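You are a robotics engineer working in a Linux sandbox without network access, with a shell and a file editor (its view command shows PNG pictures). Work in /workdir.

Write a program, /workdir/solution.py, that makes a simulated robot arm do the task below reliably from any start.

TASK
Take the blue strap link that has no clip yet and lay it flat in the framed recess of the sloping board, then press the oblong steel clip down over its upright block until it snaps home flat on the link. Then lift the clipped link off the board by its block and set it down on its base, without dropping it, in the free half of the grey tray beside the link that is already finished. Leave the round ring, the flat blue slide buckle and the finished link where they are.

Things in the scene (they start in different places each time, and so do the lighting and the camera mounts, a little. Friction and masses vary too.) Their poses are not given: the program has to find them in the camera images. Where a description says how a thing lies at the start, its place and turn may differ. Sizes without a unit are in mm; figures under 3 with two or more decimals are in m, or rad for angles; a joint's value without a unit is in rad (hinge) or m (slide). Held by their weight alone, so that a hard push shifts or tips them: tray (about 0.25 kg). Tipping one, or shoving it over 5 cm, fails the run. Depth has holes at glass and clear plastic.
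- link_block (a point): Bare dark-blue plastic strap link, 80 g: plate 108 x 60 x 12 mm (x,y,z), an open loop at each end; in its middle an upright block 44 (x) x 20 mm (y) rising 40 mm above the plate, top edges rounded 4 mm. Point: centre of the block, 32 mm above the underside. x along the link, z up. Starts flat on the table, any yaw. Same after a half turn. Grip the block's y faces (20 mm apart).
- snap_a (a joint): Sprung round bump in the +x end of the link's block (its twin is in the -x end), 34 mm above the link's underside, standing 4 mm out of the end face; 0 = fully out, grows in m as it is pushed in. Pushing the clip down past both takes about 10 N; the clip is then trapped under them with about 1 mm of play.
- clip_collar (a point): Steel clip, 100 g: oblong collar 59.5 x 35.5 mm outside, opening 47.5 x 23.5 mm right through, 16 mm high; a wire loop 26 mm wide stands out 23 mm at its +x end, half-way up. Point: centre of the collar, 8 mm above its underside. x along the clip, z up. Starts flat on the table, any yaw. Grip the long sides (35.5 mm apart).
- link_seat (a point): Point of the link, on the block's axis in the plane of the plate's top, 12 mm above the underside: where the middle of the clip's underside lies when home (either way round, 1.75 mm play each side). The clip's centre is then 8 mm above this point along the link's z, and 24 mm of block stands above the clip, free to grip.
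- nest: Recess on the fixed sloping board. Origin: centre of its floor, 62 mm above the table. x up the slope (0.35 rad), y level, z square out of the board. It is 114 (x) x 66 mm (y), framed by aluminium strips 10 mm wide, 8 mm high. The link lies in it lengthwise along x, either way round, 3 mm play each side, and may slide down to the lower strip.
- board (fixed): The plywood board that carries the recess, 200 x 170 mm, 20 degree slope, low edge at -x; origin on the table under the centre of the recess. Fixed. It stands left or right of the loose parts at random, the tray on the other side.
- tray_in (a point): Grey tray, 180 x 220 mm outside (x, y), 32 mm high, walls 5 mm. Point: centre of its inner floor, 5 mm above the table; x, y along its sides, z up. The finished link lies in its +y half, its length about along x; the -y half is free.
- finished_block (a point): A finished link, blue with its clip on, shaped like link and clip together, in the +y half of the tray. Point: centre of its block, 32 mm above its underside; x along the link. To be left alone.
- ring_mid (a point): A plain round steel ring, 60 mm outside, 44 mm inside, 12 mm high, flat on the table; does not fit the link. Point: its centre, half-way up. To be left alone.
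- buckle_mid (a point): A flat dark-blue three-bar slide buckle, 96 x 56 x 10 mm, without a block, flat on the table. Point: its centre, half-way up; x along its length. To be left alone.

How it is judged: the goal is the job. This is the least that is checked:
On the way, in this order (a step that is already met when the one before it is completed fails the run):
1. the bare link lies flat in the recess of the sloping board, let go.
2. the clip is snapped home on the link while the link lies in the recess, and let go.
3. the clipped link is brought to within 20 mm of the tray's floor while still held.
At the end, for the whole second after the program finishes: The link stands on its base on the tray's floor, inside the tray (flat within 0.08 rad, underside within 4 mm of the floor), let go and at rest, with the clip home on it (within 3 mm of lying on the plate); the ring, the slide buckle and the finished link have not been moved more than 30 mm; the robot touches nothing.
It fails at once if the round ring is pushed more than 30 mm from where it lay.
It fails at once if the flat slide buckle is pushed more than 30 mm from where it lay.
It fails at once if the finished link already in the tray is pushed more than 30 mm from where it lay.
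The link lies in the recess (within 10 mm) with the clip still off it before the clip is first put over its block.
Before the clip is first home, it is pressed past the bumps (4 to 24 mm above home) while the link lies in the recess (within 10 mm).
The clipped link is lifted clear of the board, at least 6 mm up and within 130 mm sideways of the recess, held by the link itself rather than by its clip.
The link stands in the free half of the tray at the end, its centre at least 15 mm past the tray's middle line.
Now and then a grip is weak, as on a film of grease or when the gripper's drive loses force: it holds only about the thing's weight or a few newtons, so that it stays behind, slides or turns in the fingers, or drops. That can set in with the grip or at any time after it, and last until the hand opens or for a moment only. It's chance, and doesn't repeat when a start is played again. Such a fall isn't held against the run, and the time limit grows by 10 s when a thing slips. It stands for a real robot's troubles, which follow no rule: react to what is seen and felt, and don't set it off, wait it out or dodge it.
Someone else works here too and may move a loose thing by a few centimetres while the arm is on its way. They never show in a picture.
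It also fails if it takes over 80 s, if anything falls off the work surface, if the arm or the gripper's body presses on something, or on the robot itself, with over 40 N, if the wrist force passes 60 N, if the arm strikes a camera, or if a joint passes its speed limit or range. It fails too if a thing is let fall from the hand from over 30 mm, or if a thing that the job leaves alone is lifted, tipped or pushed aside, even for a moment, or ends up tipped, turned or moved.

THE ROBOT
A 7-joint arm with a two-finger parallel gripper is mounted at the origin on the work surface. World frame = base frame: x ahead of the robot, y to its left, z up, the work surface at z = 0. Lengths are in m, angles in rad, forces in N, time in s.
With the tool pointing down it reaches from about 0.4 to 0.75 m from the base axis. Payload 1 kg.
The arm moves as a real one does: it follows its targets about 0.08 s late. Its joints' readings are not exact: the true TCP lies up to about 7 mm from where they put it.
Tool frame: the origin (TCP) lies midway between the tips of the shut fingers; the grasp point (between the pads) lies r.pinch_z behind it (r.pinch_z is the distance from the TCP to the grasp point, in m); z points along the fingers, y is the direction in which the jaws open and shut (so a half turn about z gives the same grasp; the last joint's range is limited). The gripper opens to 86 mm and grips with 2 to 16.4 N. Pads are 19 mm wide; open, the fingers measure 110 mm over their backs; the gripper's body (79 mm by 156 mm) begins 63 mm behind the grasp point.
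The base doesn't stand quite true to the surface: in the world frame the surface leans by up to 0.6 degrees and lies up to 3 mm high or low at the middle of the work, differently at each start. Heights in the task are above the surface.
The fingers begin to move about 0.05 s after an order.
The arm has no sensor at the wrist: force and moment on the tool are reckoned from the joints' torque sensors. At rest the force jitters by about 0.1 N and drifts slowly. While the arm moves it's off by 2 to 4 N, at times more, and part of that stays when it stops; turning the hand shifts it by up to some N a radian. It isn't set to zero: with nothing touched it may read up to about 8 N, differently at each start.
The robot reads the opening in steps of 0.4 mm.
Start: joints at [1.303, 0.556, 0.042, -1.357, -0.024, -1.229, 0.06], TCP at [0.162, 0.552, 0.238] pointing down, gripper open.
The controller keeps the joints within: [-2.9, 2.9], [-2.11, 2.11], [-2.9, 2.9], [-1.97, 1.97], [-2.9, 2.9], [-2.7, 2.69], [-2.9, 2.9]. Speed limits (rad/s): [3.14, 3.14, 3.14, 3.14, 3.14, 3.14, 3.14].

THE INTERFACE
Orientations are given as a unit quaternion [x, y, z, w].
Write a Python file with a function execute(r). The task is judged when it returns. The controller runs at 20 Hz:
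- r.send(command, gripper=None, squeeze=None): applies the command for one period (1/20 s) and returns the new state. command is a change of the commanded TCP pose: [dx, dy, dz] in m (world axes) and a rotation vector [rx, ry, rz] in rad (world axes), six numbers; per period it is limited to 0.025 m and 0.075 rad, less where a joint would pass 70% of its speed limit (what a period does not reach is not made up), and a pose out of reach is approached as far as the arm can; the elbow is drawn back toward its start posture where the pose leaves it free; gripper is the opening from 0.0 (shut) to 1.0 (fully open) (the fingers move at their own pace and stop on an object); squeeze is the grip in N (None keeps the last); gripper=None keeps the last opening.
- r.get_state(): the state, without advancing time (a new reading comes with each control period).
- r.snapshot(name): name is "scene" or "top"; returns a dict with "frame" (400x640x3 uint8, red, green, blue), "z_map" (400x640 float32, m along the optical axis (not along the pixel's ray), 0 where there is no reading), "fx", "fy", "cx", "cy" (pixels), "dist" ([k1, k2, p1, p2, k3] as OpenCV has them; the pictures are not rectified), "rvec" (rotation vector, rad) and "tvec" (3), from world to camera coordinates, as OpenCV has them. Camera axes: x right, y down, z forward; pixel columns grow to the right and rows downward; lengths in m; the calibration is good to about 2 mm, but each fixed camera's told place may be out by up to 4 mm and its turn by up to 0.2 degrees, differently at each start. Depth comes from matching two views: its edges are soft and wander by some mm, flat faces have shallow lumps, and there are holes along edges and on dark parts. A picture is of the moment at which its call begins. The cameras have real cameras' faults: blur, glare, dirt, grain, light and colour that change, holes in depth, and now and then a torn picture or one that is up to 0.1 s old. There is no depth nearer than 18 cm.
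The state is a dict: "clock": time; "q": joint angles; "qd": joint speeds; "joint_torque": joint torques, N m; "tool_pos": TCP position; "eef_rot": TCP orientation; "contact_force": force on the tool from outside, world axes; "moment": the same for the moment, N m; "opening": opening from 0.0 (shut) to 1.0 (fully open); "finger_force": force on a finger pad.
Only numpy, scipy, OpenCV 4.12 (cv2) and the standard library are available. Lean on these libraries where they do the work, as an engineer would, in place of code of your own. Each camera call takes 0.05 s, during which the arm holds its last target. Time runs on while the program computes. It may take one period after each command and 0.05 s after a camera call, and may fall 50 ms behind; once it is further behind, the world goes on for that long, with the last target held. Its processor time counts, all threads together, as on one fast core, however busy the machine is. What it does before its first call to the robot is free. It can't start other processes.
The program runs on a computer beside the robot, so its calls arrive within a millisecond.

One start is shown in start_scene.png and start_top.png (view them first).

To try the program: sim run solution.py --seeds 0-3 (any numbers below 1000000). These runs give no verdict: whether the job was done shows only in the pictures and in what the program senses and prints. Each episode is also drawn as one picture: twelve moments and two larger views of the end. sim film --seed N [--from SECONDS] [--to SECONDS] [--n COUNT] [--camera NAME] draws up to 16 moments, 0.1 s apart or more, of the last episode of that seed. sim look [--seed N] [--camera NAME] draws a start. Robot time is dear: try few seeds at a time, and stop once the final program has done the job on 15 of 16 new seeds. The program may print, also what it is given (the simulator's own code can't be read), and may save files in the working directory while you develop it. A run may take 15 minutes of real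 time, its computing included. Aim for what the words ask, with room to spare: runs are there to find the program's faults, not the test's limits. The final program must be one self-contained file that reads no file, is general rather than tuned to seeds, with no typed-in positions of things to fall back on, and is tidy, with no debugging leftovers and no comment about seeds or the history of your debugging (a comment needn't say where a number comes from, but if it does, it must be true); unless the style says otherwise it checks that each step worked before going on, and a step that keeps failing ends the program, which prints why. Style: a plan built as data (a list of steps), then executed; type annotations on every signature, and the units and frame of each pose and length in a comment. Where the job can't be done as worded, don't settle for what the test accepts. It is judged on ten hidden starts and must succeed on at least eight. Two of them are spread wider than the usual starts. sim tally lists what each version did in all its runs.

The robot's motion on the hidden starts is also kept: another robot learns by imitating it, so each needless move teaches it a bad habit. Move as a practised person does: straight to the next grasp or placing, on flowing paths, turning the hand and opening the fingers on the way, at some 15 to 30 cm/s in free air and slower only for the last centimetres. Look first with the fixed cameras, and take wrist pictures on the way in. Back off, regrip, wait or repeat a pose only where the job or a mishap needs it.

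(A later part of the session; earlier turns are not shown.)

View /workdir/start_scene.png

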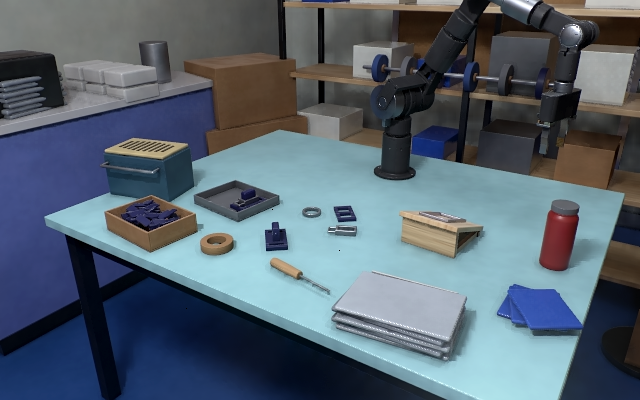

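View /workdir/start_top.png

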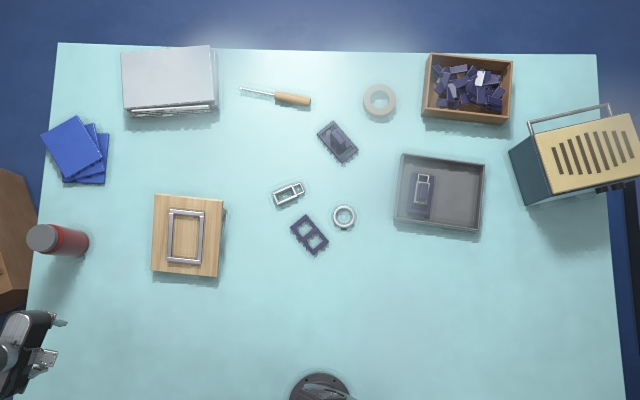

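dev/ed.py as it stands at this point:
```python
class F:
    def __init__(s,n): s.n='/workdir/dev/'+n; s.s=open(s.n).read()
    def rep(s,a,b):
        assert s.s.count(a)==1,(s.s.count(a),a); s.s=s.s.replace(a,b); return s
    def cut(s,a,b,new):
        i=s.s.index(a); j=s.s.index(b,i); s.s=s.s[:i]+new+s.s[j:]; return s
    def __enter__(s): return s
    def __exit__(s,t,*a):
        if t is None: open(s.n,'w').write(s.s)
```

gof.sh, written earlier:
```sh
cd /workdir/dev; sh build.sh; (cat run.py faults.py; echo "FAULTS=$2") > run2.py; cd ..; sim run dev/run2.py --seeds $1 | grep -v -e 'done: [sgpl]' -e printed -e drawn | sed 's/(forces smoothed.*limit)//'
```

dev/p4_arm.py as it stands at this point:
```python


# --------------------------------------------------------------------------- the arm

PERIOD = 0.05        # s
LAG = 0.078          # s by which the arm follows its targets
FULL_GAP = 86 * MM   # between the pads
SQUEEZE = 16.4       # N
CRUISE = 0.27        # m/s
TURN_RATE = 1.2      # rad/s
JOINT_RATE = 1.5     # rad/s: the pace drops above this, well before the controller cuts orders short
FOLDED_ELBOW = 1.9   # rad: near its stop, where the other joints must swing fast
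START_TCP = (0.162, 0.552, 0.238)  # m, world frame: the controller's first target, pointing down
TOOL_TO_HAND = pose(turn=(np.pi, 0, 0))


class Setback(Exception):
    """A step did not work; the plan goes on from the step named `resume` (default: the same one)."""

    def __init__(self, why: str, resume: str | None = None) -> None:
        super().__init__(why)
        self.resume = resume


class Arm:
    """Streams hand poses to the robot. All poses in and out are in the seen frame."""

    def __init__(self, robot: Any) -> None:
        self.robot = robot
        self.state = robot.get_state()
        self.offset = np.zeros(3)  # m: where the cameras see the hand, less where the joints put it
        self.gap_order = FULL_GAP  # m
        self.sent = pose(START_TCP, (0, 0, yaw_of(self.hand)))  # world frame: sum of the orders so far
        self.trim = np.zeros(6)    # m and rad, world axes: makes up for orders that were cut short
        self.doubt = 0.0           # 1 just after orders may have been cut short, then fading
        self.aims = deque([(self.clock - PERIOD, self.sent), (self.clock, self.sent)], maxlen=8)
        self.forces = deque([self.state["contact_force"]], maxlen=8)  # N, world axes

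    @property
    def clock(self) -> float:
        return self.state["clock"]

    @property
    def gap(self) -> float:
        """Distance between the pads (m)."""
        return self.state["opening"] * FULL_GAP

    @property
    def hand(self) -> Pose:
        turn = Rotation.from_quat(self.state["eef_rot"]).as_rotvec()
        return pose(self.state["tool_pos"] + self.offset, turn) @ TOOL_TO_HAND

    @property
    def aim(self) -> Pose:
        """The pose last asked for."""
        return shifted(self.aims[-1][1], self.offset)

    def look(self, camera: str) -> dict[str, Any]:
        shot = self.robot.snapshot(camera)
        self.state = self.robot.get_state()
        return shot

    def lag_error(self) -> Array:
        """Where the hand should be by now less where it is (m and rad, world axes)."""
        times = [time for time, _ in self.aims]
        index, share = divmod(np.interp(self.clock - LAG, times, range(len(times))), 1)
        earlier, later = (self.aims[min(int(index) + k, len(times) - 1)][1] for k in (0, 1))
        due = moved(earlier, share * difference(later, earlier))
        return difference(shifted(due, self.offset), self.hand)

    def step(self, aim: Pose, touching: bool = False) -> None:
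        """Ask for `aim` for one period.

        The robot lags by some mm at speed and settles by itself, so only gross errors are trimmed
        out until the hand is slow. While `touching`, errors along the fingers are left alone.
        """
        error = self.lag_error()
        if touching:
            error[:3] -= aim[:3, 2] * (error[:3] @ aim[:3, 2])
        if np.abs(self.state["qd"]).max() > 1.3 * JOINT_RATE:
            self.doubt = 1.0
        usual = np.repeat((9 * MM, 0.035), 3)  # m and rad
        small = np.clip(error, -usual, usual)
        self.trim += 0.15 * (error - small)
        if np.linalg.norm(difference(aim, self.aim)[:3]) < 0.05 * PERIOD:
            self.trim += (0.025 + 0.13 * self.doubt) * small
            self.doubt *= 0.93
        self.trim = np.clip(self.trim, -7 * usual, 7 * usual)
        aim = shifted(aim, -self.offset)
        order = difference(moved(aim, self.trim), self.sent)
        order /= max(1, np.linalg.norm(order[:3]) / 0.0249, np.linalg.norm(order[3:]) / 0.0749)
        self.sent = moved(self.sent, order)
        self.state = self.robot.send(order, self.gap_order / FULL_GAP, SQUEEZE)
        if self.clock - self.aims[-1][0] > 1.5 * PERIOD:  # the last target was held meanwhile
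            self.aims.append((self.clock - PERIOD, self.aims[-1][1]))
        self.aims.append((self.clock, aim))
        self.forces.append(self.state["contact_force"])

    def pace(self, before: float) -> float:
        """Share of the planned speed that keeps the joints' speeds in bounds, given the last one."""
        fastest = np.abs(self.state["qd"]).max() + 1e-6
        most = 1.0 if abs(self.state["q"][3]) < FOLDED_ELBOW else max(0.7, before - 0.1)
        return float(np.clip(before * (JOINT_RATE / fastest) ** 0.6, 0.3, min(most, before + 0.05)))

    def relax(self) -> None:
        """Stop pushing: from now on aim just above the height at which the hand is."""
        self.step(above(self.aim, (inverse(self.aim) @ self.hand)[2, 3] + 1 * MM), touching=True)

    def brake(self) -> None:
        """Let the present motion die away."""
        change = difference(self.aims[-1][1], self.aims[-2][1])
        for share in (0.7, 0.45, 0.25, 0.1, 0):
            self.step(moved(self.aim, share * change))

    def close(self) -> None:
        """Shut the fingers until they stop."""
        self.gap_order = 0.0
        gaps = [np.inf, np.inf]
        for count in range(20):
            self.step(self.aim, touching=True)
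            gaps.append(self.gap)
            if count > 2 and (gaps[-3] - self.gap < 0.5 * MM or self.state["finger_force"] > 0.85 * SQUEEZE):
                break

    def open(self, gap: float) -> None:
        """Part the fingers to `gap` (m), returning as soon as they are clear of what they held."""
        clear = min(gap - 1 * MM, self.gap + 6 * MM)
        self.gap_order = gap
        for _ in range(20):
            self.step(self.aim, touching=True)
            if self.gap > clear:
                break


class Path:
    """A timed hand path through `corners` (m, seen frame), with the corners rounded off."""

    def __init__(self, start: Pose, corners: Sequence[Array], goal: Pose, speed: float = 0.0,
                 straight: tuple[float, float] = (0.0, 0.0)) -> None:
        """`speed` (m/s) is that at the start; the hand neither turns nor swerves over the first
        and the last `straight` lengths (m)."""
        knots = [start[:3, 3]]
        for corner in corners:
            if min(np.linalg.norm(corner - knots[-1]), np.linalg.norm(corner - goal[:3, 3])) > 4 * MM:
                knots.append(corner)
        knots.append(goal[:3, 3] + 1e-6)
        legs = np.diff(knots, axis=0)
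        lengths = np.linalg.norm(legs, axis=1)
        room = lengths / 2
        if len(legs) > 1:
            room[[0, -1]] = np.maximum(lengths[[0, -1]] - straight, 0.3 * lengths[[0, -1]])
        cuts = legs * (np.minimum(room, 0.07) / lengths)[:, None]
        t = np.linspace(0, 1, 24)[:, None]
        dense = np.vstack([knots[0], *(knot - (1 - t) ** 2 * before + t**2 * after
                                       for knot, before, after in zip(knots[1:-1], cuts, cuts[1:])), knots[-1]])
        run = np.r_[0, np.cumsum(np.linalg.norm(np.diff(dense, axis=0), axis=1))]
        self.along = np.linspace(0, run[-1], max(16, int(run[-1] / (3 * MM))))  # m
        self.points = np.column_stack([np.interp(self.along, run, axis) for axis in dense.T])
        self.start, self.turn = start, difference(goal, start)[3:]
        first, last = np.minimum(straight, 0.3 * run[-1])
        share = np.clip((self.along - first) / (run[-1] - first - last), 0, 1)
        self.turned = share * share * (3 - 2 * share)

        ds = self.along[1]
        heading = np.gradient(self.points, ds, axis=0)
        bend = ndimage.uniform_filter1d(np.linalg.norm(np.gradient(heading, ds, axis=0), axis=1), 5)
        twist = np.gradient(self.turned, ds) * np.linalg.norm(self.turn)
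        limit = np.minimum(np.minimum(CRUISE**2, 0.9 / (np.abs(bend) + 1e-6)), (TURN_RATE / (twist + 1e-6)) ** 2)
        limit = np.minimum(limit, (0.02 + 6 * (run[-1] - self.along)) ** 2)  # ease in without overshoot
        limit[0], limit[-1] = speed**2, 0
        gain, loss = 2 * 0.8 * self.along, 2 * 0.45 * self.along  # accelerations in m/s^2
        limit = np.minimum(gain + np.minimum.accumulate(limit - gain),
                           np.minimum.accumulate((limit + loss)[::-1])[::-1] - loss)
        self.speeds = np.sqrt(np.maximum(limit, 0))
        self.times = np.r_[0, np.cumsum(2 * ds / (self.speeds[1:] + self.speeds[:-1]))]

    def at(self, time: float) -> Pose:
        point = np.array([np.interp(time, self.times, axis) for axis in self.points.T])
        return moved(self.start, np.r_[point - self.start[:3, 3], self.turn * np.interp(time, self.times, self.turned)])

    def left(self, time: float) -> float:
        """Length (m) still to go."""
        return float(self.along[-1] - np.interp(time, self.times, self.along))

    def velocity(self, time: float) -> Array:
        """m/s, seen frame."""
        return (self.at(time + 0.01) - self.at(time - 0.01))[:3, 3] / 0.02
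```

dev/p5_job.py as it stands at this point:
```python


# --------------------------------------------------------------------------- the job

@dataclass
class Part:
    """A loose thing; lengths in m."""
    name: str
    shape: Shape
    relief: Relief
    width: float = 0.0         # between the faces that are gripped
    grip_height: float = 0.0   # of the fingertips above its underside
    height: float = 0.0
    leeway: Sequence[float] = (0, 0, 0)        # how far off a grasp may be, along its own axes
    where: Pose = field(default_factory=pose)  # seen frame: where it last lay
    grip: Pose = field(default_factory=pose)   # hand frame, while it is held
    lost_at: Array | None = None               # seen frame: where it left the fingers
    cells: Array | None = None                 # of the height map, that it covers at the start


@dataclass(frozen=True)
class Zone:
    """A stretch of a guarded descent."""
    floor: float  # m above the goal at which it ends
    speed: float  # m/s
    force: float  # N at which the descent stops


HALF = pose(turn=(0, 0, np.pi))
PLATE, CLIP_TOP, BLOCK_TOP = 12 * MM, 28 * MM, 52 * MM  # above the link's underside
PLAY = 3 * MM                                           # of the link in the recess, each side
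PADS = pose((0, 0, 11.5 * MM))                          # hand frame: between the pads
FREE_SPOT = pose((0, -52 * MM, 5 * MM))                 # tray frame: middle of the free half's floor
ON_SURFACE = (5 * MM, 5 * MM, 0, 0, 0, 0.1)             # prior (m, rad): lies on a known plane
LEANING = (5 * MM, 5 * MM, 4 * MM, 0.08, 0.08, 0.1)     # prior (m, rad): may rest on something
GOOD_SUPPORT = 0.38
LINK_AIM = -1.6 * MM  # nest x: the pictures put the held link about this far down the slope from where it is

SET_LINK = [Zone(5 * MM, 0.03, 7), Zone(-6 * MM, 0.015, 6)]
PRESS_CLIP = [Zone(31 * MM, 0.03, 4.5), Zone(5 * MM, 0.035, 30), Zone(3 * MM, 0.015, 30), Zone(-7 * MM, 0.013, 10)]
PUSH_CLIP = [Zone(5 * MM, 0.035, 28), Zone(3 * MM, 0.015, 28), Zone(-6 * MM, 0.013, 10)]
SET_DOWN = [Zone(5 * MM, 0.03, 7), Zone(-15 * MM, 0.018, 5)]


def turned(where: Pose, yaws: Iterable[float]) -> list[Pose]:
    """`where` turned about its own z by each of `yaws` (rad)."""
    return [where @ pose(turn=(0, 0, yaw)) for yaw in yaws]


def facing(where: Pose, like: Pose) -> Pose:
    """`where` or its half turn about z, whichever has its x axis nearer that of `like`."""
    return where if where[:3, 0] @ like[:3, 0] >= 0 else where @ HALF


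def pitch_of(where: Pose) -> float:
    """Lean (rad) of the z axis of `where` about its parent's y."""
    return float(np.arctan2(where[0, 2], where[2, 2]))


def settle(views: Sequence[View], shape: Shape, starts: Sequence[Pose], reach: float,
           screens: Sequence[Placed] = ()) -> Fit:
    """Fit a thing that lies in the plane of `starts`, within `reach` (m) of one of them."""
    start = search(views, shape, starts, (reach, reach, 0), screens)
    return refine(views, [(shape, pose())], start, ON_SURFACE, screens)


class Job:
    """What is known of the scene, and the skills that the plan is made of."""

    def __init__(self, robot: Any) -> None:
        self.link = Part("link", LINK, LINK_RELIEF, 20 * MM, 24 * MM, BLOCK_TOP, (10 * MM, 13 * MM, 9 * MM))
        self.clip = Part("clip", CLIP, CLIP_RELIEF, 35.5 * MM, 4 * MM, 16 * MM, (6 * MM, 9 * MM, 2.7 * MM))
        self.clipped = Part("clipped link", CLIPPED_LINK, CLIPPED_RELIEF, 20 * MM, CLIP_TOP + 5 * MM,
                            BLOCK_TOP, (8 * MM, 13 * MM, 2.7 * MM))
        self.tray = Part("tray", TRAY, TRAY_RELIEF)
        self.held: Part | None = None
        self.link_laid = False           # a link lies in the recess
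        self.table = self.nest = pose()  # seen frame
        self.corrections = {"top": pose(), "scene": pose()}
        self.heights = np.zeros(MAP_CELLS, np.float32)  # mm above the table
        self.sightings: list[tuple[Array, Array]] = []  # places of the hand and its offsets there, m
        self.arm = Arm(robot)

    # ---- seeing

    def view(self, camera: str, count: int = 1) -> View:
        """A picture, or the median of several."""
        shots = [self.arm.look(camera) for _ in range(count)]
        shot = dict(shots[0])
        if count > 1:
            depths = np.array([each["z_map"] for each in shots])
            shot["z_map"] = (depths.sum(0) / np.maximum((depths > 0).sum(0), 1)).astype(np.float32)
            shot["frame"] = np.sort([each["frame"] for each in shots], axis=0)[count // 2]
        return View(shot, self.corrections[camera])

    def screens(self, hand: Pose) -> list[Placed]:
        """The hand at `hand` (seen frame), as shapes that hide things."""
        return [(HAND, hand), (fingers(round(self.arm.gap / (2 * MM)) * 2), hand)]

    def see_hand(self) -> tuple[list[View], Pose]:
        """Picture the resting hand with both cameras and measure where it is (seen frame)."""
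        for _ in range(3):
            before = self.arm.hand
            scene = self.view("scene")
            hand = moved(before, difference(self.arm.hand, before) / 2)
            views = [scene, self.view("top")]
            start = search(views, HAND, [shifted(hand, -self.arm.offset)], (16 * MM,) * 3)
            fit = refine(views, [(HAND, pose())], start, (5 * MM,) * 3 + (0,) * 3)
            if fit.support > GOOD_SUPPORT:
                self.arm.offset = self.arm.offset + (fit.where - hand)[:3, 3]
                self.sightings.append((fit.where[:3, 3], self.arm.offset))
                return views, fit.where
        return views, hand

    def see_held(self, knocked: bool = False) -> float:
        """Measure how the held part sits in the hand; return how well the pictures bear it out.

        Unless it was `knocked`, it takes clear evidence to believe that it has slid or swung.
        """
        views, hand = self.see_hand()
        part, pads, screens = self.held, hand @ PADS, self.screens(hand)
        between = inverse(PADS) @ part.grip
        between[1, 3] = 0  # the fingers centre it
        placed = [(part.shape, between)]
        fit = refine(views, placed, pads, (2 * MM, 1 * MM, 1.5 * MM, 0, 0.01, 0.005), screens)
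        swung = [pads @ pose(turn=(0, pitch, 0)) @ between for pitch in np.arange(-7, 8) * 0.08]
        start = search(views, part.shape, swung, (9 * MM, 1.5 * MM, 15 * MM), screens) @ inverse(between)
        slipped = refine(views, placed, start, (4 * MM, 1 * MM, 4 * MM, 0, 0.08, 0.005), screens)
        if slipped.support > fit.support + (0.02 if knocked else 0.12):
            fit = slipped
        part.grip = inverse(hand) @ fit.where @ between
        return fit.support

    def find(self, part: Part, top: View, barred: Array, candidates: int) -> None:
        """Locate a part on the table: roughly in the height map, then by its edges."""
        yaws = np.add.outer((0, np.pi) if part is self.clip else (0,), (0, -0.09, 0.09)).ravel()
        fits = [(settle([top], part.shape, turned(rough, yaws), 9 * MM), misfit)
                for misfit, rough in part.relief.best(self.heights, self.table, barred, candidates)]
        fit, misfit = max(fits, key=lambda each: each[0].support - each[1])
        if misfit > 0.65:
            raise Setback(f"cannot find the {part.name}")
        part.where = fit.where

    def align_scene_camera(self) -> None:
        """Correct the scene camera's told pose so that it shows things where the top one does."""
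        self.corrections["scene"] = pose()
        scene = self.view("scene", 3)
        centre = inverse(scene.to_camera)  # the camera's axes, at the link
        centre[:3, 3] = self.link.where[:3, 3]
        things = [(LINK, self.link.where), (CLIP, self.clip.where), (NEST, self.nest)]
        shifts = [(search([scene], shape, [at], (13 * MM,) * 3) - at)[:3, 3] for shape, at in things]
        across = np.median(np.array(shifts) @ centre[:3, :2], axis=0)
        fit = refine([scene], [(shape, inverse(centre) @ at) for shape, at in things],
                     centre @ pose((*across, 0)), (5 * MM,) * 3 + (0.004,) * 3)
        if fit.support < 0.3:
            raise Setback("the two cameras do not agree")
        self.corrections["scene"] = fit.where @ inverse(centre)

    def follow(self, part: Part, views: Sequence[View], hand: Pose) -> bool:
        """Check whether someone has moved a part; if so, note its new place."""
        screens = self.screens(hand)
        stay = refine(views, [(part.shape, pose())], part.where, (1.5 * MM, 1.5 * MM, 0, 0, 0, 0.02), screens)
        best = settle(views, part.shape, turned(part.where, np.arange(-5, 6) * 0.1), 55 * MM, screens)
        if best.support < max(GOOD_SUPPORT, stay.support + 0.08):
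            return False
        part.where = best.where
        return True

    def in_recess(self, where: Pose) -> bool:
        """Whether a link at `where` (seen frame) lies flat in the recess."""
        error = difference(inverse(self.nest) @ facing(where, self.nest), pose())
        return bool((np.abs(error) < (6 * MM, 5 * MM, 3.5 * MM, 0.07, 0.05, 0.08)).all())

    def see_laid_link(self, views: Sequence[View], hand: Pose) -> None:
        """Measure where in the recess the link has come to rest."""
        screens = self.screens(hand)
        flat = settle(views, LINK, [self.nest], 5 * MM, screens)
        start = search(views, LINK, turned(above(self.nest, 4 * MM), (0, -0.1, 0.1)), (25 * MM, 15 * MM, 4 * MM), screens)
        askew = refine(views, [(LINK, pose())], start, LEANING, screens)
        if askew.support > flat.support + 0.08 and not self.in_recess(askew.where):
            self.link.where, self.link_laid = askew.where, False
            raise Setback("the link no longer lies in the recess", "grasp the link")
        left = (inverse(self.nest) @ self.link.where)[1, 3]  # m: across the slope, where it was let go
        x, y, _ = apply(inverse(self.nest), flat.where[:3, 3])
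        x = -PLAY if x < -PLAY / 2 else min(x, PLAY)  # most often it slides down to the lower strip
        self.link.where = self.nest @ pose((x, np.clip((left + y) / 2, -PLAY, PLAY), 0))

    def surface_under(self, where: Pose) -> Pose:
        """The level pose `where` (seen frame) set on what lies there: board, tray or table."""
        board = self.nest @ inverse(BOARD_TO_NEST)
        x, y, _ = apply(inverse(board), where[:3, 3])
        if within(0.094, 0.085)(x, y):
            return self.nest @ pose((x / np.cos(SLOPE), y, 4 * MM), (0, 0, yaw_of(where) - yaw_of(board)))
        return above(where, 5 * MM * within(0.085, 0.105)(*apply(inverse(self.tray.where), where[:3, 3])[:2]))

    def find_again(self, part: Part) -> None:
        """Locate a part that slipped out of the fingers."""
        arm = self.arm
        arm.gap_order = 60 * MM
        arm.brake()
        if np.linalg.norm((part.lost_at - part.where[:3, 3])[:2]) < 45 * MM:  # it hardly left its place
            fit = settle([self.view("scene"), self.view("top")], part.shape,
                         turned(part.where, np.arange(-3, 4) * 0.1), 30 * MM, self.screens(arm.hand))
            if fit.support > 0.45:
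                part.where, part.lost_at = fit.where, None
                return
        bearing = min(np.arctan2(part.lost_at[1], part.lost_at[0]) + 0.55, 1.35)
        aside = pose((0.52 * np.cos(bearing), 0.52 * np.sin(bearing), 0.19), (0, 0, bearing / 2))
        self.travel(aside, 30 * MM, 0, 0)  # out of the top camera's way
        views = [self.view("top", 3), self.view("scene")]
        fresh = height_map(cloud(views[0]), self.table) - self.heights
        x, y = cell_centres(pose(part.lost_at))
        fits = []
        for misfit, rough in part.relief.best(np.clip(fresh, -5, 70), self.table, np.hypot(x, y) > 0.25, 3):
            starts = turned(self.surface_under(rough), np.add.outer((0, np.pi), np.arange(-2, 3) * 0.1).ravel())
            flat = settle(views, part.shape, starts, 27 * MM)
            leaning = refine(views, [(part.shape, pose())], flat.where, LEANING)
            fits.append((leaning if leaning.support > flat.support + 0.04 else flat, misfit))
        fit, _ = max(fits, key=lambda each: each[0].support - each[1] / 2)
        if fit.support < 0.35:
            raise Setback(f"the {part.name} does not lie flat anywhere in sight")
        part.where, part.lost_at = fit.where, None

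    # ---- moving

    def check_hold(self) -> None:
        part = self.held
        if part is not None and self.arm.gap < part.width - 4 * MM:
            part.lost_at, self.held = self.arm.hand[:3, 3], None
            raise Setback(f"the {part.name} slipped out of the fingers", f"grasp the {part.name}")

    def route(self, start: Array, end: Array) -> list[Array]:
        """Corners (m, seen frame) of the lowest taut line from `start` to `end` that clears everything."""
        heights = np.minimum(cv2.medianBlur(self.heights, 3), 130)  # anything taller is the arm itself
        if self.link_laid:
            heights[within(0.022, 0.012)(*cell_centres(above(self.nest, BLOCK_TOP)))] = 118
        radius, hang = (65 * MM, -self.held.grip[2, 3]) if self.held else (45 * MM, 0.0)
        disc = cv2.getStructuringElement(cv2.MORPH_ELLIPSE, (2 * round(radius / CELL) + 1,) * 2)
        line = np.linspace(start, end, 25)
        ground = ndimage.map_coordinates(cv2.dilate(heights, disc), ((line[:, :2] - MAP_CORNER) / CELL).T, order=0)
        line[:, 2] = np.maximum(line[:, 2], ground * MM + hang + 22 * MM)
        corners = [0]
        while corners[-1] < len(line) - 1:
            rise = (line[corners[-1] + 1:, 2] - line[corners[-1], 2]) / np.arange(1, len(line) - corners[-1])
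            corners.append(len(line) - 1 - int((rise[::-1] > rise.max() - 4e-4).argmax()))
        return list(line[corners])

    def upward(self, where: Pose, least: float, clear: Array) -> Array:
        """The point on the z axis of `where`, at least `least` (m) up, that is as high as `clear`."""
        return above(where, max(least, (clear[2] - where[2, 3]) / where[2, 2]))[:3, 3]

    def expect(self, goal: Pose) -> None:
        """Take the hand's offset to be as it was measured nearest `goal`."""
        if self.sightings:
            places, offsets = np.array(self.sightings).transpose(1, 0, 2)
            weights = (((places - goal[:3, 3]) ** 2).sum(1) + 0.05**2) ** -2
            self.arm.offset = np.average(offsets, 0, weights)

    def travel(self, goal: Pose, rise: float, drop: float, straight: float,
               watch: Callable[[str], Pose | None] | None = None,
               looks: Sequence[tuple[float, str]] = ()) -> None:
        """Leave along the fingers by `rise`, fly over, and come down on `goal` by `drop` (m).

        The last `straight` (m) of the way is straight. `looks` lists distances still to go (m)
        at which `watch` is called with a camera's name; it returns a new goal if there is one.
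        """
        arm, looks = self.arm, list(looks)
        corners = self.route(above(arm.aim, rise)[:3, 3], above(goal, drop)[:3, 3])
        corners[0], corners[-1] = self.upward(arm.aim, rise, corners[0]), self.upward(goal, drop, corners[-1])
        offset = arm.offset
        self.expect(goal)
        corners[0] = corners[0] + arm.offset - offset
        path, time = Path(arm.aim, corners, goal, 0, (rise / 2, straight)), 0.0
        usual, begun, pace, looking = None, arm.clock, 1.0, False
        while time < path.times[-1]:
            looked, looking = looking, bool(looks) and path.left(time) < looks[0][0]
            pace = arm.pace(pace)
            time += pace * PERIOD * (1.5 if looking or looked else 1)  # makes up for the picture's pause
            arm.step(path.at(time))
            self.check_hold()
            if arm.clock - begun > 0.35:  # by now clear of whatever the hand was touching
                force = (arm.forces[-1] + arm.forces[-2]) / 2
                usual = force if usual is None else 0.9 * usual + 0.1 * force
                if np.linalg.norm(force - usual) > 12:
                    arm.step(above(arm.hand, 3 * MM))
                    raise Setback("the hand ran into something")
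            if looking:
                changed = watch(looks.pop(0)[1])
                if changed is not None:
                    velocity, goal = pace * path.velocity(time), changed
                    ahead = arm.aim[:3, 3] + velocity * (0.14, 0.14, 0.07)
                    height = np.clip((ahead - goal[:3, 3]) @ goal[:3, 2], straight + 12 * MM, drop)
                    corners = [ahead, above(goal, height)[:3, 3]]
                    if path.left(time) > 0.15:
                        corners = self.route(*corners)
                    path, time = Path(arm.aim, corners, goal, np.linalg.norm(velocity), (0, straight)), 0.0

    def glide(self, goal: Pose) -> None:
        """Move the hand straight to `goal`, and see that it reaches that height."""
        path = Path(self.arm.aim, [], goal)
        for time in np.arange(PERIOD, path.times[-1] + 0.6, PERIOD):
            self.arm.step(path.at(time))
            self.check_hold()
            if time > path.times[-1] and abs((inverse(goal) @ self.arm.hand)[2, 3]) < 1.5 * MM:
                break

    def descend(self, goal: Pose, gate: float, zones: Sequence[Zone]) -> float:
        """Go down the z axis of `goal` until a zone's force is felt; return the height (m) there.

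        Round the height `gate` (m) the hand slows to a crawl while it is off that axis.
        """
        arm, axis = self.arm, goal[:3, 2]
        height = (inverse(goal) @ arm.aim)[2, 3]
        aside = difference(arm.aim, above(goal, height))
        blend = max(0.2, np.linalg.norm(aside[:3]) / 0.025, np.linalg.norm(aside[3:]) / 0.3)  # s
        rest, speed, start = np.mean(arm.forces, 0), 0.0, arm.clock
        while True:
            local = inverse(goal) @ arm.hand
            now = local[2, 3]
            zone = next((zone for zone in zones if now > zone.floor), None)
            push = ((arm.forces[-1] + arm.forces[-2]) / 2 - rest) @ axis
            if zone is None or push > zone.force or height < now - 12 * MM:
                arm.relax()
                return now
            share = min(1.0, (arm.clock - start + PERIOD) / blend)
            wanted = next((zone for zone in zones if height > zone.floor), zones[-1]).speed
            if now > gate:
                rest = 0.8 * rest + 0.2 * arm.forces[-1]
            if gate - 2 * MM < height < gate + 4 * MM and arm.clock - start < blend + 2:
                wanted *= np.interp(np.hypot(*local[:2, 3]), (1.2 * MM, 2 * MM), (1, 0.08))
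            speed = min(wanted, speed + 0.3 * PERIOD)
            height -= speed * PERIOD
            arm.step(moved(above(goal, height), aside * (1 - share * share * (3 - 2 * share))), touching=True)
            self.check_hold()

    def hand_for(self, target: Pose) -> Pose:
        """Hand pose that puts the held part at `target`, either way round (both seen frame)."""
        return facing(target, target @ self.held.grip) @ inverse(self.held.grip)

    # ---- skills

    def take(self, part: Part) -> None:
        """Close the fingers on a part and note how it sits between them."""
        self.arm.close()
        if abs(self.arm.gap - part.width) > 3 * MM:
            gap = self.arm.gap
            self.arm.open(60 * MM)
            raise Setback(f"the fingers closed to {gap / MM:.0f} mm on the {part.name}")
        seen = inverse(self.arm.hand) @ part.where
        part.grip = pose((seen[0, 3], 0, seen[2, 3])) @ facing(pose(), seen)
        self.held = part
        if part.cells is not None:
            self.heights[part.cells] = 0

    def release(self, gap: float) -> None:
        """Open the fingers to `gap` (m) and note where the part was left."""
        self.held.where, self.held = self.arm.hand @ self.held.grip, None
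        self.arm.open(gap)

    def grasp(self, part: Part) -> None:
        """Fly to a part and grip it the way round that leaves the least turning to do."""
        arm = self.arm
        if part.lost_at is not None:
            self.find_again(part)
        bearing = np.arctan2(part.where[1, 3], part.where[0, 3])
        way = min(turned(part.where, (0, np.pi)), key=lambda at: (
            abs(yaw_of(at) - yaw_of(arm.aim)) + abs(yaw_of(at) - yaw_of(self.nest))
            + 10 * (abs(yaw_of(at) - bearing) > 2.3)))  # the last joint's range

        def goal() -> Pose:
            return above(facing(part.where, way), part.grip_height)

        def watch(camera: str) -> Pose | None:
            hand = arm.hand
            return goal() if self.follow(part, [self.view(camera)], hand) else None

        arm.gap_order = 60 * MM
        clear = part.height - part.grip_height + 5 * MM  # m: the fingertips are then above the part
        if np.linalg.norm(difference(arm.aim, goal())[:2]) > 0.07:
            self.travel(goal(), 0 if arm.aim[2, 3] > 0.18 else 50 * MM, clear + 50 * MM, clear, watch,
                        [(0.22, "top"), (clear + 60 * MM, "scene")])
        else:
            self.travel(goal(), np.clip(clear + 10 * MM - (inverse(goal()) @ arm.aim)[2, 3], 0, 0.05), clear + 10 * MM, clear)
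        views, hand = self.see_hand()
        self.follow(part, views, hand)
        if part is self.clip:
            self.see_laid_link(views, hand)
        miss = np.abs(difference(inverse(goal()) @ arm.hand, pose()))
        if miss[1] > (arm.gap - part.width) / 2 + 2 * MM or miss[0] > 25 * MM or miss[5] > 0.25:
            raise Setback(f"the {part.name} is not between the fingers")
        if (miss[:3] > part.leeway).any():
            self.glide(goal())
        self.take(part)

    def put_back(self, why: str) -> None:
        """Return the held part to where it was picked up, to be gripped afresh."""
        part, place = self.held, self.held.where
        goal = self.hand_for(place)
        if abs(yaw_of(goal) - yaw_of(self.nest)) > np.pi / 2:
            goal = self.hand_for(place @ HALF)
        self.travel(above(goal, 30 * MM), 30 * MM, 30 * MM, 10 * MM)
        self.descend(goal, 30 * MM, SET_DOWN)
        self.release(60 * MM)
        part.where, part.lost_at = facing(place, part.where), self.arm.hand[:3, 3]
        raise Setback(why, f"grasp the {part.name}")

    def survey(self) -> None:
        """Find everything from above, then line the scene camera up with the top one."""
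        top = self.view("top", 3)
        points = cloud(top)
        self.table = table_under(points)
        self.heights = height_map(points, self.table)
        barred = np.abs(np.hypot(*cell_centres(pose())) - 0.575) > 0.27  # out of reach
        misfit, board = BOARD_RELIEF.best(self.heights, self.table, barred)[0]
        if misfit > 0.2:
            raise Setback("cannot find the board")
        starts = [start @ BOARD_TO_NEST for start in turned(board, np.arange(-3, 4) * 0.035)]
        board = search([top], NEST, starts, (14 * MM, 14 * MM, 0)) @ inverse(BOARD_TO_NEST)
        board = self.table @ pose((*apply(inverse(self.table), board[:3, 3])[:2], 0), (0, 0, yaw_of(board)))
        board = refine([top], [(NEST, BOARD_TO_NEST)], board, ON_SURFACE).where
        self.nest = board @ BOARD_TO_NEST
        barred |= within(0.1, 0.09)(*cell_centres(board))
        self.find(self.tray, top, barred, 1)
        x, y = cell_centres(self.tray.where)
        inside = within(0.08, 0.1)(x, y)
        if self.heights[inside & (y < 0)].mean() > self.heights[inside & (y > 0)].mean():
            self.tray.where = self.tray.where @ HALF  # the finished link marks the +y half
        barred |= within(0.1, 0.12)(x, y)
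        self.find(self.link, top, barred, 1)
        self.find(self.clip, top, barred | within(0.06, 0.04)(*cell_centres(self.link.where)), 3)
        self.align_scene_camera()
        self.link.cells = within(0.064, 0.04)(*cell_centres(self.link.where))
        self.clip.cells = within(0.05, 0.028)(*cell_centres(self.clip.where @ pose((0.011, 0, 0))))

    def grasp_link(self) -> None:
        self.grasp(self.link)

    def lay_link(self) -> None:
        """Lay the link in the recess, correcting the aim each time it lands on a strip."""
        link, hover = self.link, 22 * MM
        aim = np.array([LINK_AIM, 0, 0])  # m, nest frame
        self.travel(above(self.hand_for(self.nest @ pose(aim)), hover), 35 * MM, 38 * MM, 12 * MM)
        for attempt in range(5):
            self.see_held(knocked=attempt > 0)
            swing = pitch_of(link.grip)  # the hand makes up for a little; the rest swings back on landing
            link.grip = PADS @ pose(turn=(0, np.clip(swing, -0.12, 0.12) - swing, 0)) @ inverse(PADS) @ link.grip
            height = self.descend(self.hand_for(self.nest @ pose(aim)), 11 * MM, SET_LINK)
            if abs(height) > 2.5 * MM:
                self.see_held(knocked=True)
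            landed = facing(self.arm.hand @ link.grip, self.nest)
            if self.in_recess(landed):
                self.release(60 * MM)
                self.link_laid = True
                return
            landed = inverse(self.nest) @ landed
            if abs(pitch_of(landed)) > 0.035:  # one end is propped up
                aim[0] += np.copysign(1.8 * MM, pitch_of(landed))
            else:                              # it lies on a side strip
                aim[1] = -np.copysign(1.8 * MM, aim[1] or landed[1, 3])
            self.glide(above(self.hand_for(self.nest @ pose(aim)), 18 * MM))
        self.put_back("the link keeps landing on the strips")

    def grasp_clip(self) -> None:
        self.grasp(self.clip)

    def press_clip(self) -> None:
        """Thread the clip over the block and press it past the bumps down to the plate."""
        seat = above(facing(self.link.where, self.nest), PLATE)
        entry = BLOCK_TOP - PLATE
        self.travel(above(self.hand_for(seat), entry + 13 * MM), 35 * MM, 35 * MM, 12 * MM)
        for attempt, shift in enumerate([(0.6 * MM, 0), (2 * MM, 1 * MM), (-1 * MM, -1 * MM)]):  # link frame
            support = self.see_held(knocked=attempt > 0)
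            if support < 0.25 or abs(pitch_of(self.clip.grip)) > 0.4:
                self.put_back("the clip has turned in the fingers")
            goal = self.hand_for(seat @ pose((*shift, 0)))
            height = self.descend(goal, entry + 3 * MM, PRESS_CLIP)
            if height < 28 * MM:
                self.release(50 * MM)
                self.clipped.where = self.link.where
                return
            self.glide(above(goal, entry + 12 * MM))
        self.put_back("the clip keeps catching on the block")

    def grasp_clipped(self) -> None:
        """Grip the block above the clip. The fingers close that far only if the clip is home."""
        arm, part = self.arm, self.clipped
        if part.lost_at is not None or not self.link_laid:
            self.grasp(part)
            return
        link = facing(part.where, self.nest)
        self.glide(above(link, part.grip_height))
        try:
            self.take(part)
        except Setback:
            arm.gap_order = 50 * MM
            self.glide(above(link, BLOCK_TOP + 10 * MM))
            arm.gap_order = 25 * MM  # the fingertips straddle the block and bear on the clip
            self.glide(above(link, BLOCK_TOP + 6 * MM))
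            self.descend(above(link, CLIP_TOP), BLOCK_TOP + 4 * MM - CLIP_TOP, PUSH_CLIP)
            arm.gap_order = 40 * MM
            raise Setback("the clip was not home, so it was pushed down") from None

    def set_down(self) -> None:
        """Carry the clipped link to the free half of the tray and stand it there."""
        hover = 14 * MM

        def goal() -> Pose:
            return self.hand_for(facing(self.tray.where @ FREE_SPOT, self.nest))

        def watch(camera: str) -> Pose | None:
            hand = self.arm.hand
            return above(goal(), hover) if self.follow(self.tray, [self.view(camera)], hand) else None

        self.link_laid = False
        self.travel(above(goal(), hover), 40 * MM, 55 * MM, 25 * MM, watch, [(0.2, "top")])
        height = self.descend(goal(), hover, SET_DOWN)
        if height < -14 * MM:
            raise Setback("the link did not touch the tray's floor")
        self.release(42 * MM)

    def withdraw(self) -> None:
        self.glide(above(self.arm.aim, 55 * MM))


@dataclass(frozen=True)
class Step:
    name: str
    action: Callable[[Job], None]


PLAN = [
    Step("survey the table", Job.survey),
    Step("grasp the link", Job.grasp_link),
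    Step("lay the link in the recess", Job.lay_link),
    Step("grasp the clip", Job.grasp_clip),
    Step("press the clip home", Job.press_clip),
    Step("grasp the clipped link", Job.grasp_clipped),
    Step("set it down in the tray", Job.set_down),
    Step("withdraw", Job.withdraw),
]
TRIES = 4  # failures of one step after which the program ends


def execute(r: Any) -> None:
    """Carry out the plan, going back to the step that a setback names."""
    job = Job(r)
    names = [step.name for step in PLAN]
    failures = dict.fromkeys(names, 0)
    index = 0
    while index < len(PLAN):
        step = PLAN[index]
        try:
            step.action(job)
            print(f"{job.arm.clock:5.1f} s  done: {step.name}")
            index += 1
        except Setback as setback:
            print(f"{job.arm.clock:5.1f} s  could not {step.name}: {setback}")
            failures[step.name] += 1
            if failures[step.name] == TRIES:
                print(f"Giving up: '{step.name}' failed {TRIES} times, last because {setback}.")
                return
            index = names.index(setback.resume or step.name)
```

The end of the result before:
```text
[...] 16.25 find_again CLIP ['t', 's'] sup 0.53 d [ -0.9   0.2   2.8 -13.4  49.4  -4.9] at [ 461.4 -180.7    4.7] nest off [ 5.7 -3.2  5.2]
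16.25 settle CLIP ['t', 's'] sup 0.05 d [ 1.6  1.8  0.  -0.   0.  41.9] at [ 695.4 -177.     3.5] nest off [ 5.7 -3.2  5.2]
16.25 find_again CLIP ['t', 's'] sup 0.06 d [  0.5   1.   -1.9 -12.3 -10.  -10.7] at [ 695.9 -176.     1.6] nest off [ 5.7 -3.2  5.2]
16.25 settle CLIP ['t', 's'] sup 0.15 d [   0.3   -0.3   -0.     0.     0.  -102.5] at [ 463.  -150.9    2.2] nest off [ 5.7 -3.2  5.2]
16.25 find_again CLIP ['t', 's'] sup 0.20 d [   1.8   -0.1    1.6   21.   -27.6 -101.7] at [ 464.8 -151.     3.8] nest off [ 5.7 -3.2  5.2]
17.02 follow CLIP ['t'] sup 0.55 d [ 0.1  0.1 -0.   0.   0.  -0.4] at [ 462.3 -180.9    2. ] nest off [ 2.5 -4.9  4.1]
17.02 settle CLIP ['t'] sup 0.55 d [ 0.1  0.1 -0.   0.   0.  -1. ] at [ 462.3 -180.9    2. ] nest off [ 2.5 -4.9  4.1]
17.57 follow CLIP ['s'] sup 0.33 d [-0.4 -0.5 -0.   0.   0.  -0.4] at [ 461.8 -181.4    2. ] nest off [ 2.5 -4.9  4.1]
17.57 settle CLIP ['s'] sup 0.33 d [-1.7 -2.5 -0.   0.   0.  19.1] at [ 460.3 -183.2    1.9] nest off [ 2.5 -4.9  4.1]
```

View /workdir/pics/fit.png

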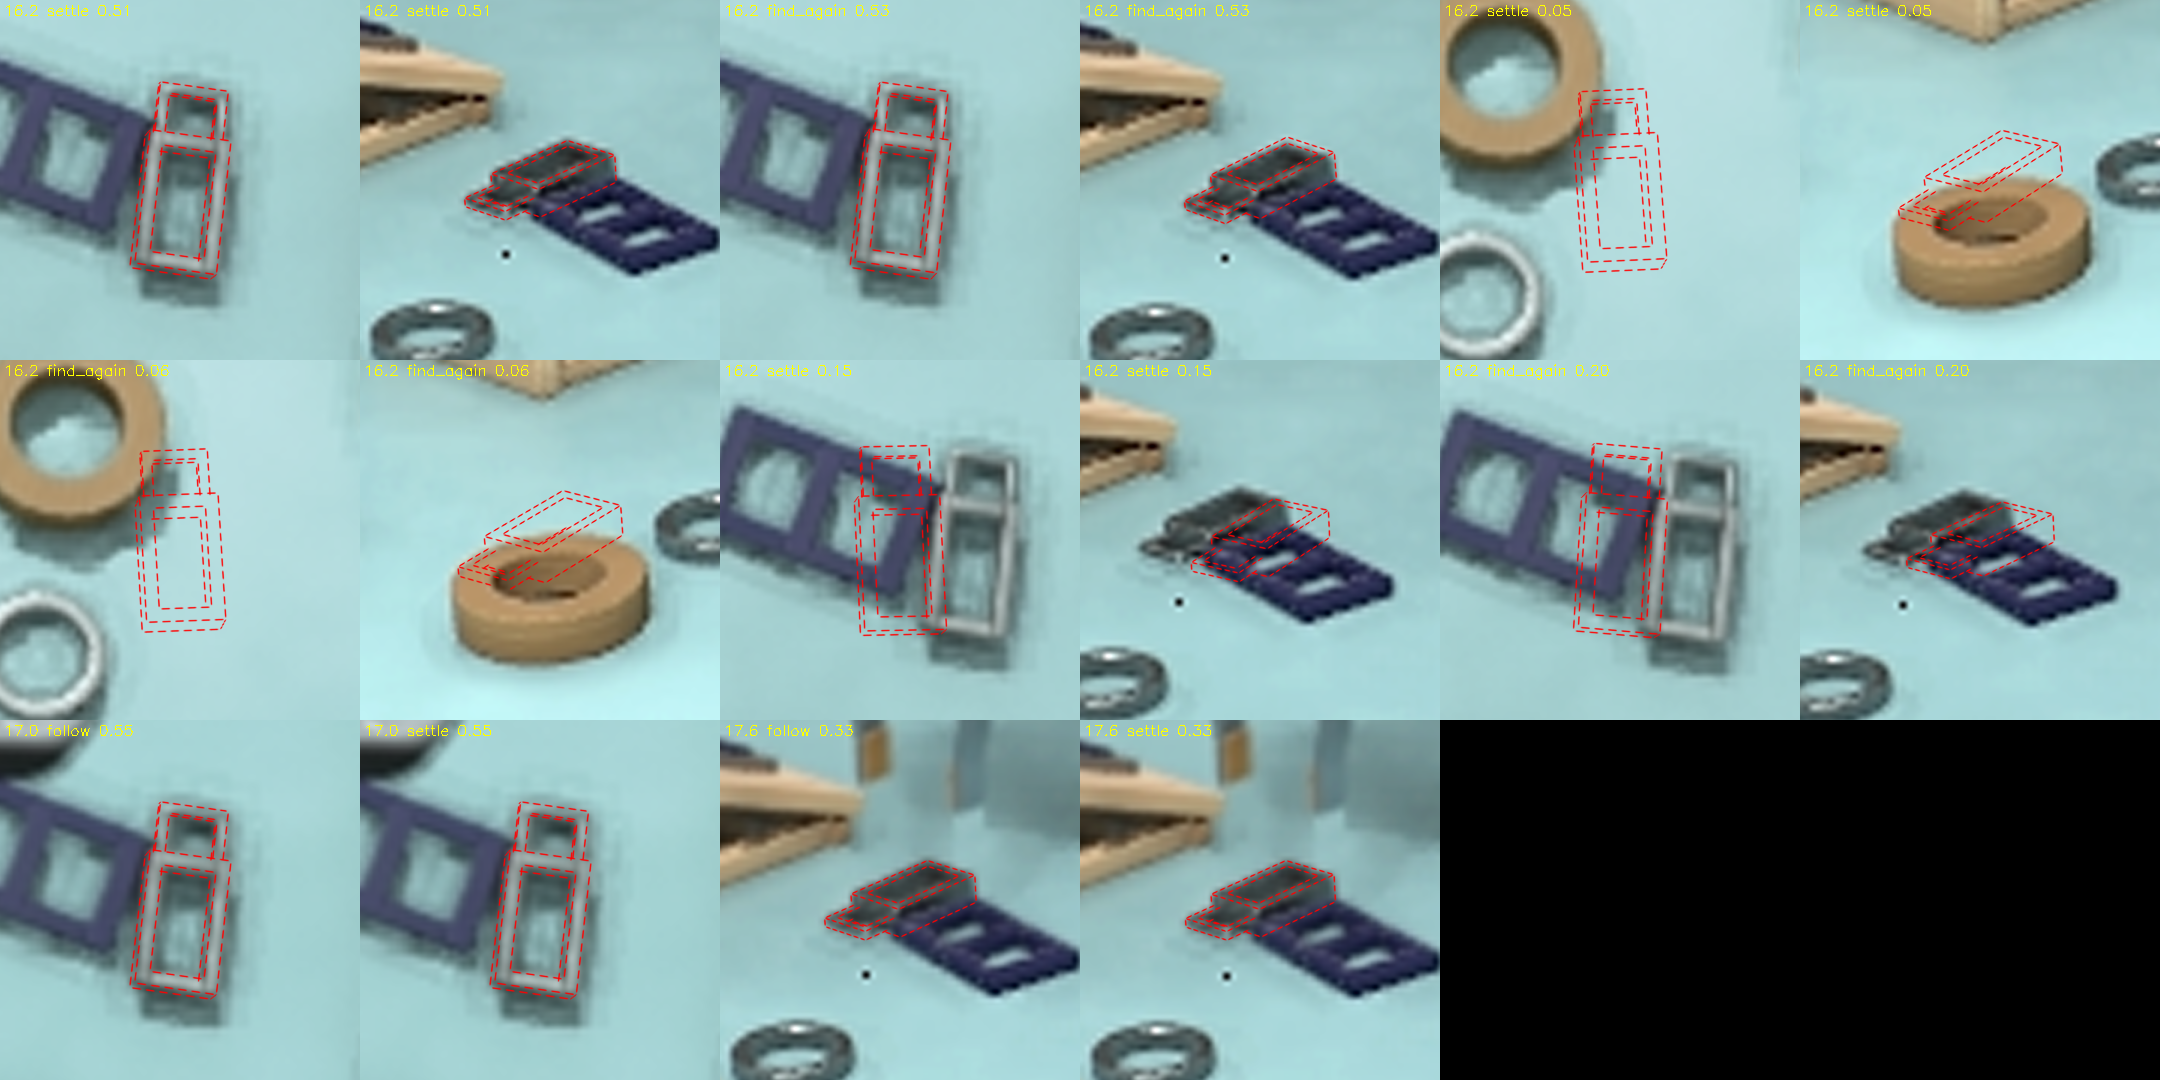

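```bash
cd /workdir/dev && python3 - <<'E'
from ed import F
with F('p4_arm.py') as f:
    f.rep("        self.trim = np.clip(self.trim, -7 * usual, 7 * usual)\n","")
with F('p5_job.py') as f:
    f.rep('''    cells: Array | None = None ''','''    tried: bool = False                        # whether the hand has gone for it before
    cells: Array | None = None ''')
    f.rep("SET_LINK = [","NEAREST = 0.39  # m from the base axis: closer in, the hand must lean outwards\n\nFEEL_DOWN = [Zone(1 * MM, 0.03, 5)]\nSET_LINK = [")
    f.rep("where it is\n\nNEAREST","where it is\nNEAREST")
    f.rep('''        fits = []
        for misfit''','''        fits = []
        if part is self.clip and self.link_laid:  # it may hang on the block
            link = self.link.where
            fresh[within(0.058, 0.034)(*cell_centres(above(link, 20 * MM)))] = 0
            starts = [above(link, 40 * MM) @ pose(turn=(0, pitch, 0)) @ way
                      for pitch in np.arange(-5, 6) * 0.1 for way in (pose(), HALF)]
            start = search(views, CLIP, starts, (12 * MM, 3 * MM, 15 * MM), [(LINK, link)])
            fits.append((refine(views, [(CLIP, pose())], start, LEANING, [(LINK, link)]), 0.4))
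        for misfit''')
    f.rep('''        part.grip = pose((seen[0, 3], 0, seen[2, 3])) @ facing(pose(), seen)
        self.held = part
''','''        part.grip = pose((seen[0, 3], 0, seen[2, 3]), (0, pitch_of(seen), 0)) @ facing(pose(), seen)
        self.held, part.tried = part, True
''')
    f.cut('''        def goal() -> Pose:
            return above(facing(part.where, way)''','    def put_back','''        def goal() -> Pose:
            at = above(facing(part.where, way), part.grip_height)
            reach = np.hypot(*at[:2, 3])
            lean = np.clip((NEAREST - reach) / 0.25, 0, 0.4) * (at[:2, 0] @ at[:2, 3]) / reach
            return at @ PADS @ pose(turn=(0, lean, 0)) @ inverse(PADS)

        def watch(camera: str) -> Pose | None:
            hand = arm.hand
            return goal() if self.follow(part, [self.view(camera)], hand) else None

        arm.gap_order = 60 * MM
        clear = part.height - part.grip_height + 5 * MM  # m: the fingertips are then above the part
        x, y, z = (inverse(goal()) @ arm.aim)[:3, 3]
        rise = np.clip(clear - z, 0, 50 * MM) if np.hypot(x, y) < 0.07 else 50 * MM * (arm.aim[2, 3] < 0.18)
        wary, part.tried = part.tried, True  # after a mishap it may lie against something
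        if wary:
            self.travel(above(goal(), clear), rise, 10 * MM, 0)
        else:
            self.travel(goal(), rise, clear + 50 * MM, clear, watch, [(0.22, "top"), (clear + 60 * MM, "scene")])
        views, hand = self.see_hand()
        self.follow(part, views, hand)
        if part is self.clip and not wary:
            self.see_laid_link(views, hand)
        miss = np.abs(difference(inverse(goal()) @ arm.hand, pose()))
        if miss[1] > (arm.gap - part.width) / 2 + 2 * MM or miss[0] > 25 * MM or miss[5] > 0.25:
            raise Setback(f"the {part.name} is not between the fingers")
        if wary:
            if self.descend(goal(), clear - 3 * MM, FEEL_DOWN) > clear - 8 * MM:
                raise Setback(f"the fingers cannot get round the {part.name}")
        elif (miss[:3] > part.leeway).any():
            self.glide(goal())
        self.take(part)

''')
    f.rep("np.clip(swing, -0.12, 0.12) - swing","min(0.12 - swing, 0)")
    f.rep("# the hand makes up for a little; the rest swings back on landing","# rather than tilt the hand far, let it swing back on landing")
    f.rep("abs(pitch_of(self.clip.grip)) > 0.4:","abs(pitch_of(self.clip.grip)) > 0.45:")
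    f.rep("        if part is self.clip and not wary:\n","        if part is self.clip and np.linalg.norm((part.where - self.nest)[:2, 3]) > 0.1:\n")
E
sh gof.sh 5-8 "{(38,-30):[('link','drop',1.3)],(60,36):[('clip','drop',-72)],(47,-37):[('clip','drop',1.4)],(49,27):[('clip','drop',-52)]}"
```

```text
seed 5: ran (34.16 s, 0.31 s of it while the program computed)
  peaks : {'wrist_N': 12.95, 'joint_speed': 0.69}
      FAULT link drop 6.2
      6.6 s  could not lay the link in the recess: the link slipped out of the fingers
      13.1 stop - -0.2
      16.4 stop link 0.5
      26.0 stop clip 0.4
      32.0 stop clipped link 0.3
     32.9 s  done: withdraw
    log 37_-29_19157
seed 6: ran (34.55 s, 0.45 s of it while the program computed)
  peaks : {'wrist_N': 14.81, 'joint_speed': 0.47}
      7.3 stop link 5.0
      9.3 stop link 3.0
      11.6 stop link -0.2
      FAULT clip drop 17.4
     17.8 s  could not press the clip home: the clip slipped out of the fingers
      23.2 stop - 0.5
      26.6 stop clip 1.8
      32.4 stop clipped link -2.1
     33.2 s  done: withdraw
    log 60_36_19179
seed 7: ran (30.74 s, 0.44 s of it while the program computed)
  peaks : {'wrist_N': 14.57, 'joint_speed': 0.34}
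      8.2 stop link 0.6
      FAULT clip drop 13.3
     13.7 s  could not press the clip home: the clip slipped out of the fingers
      19.0 stop - 5.8
      22.9 stop clip 2.5
      28.5 stop clipped link 1.9
     29.4 s  done: withdraw
    log 46_-36_19154
seed 8: ran (23.06 s, 0.21 s of it while the program computed)
  peaks : {'wrist_N': 31.34, 'joint_speed': 0.3}; upsets: ['link was moved 16 mm at 3.2 s']
      8.7 stop link 0.7
      FAULT clip drop 14.2
      15.6 stop clip 4.1
      20.9 stop clipped link -0.9
     21.8 s  done: withdraw
    log 48_26_19128
4 run
```

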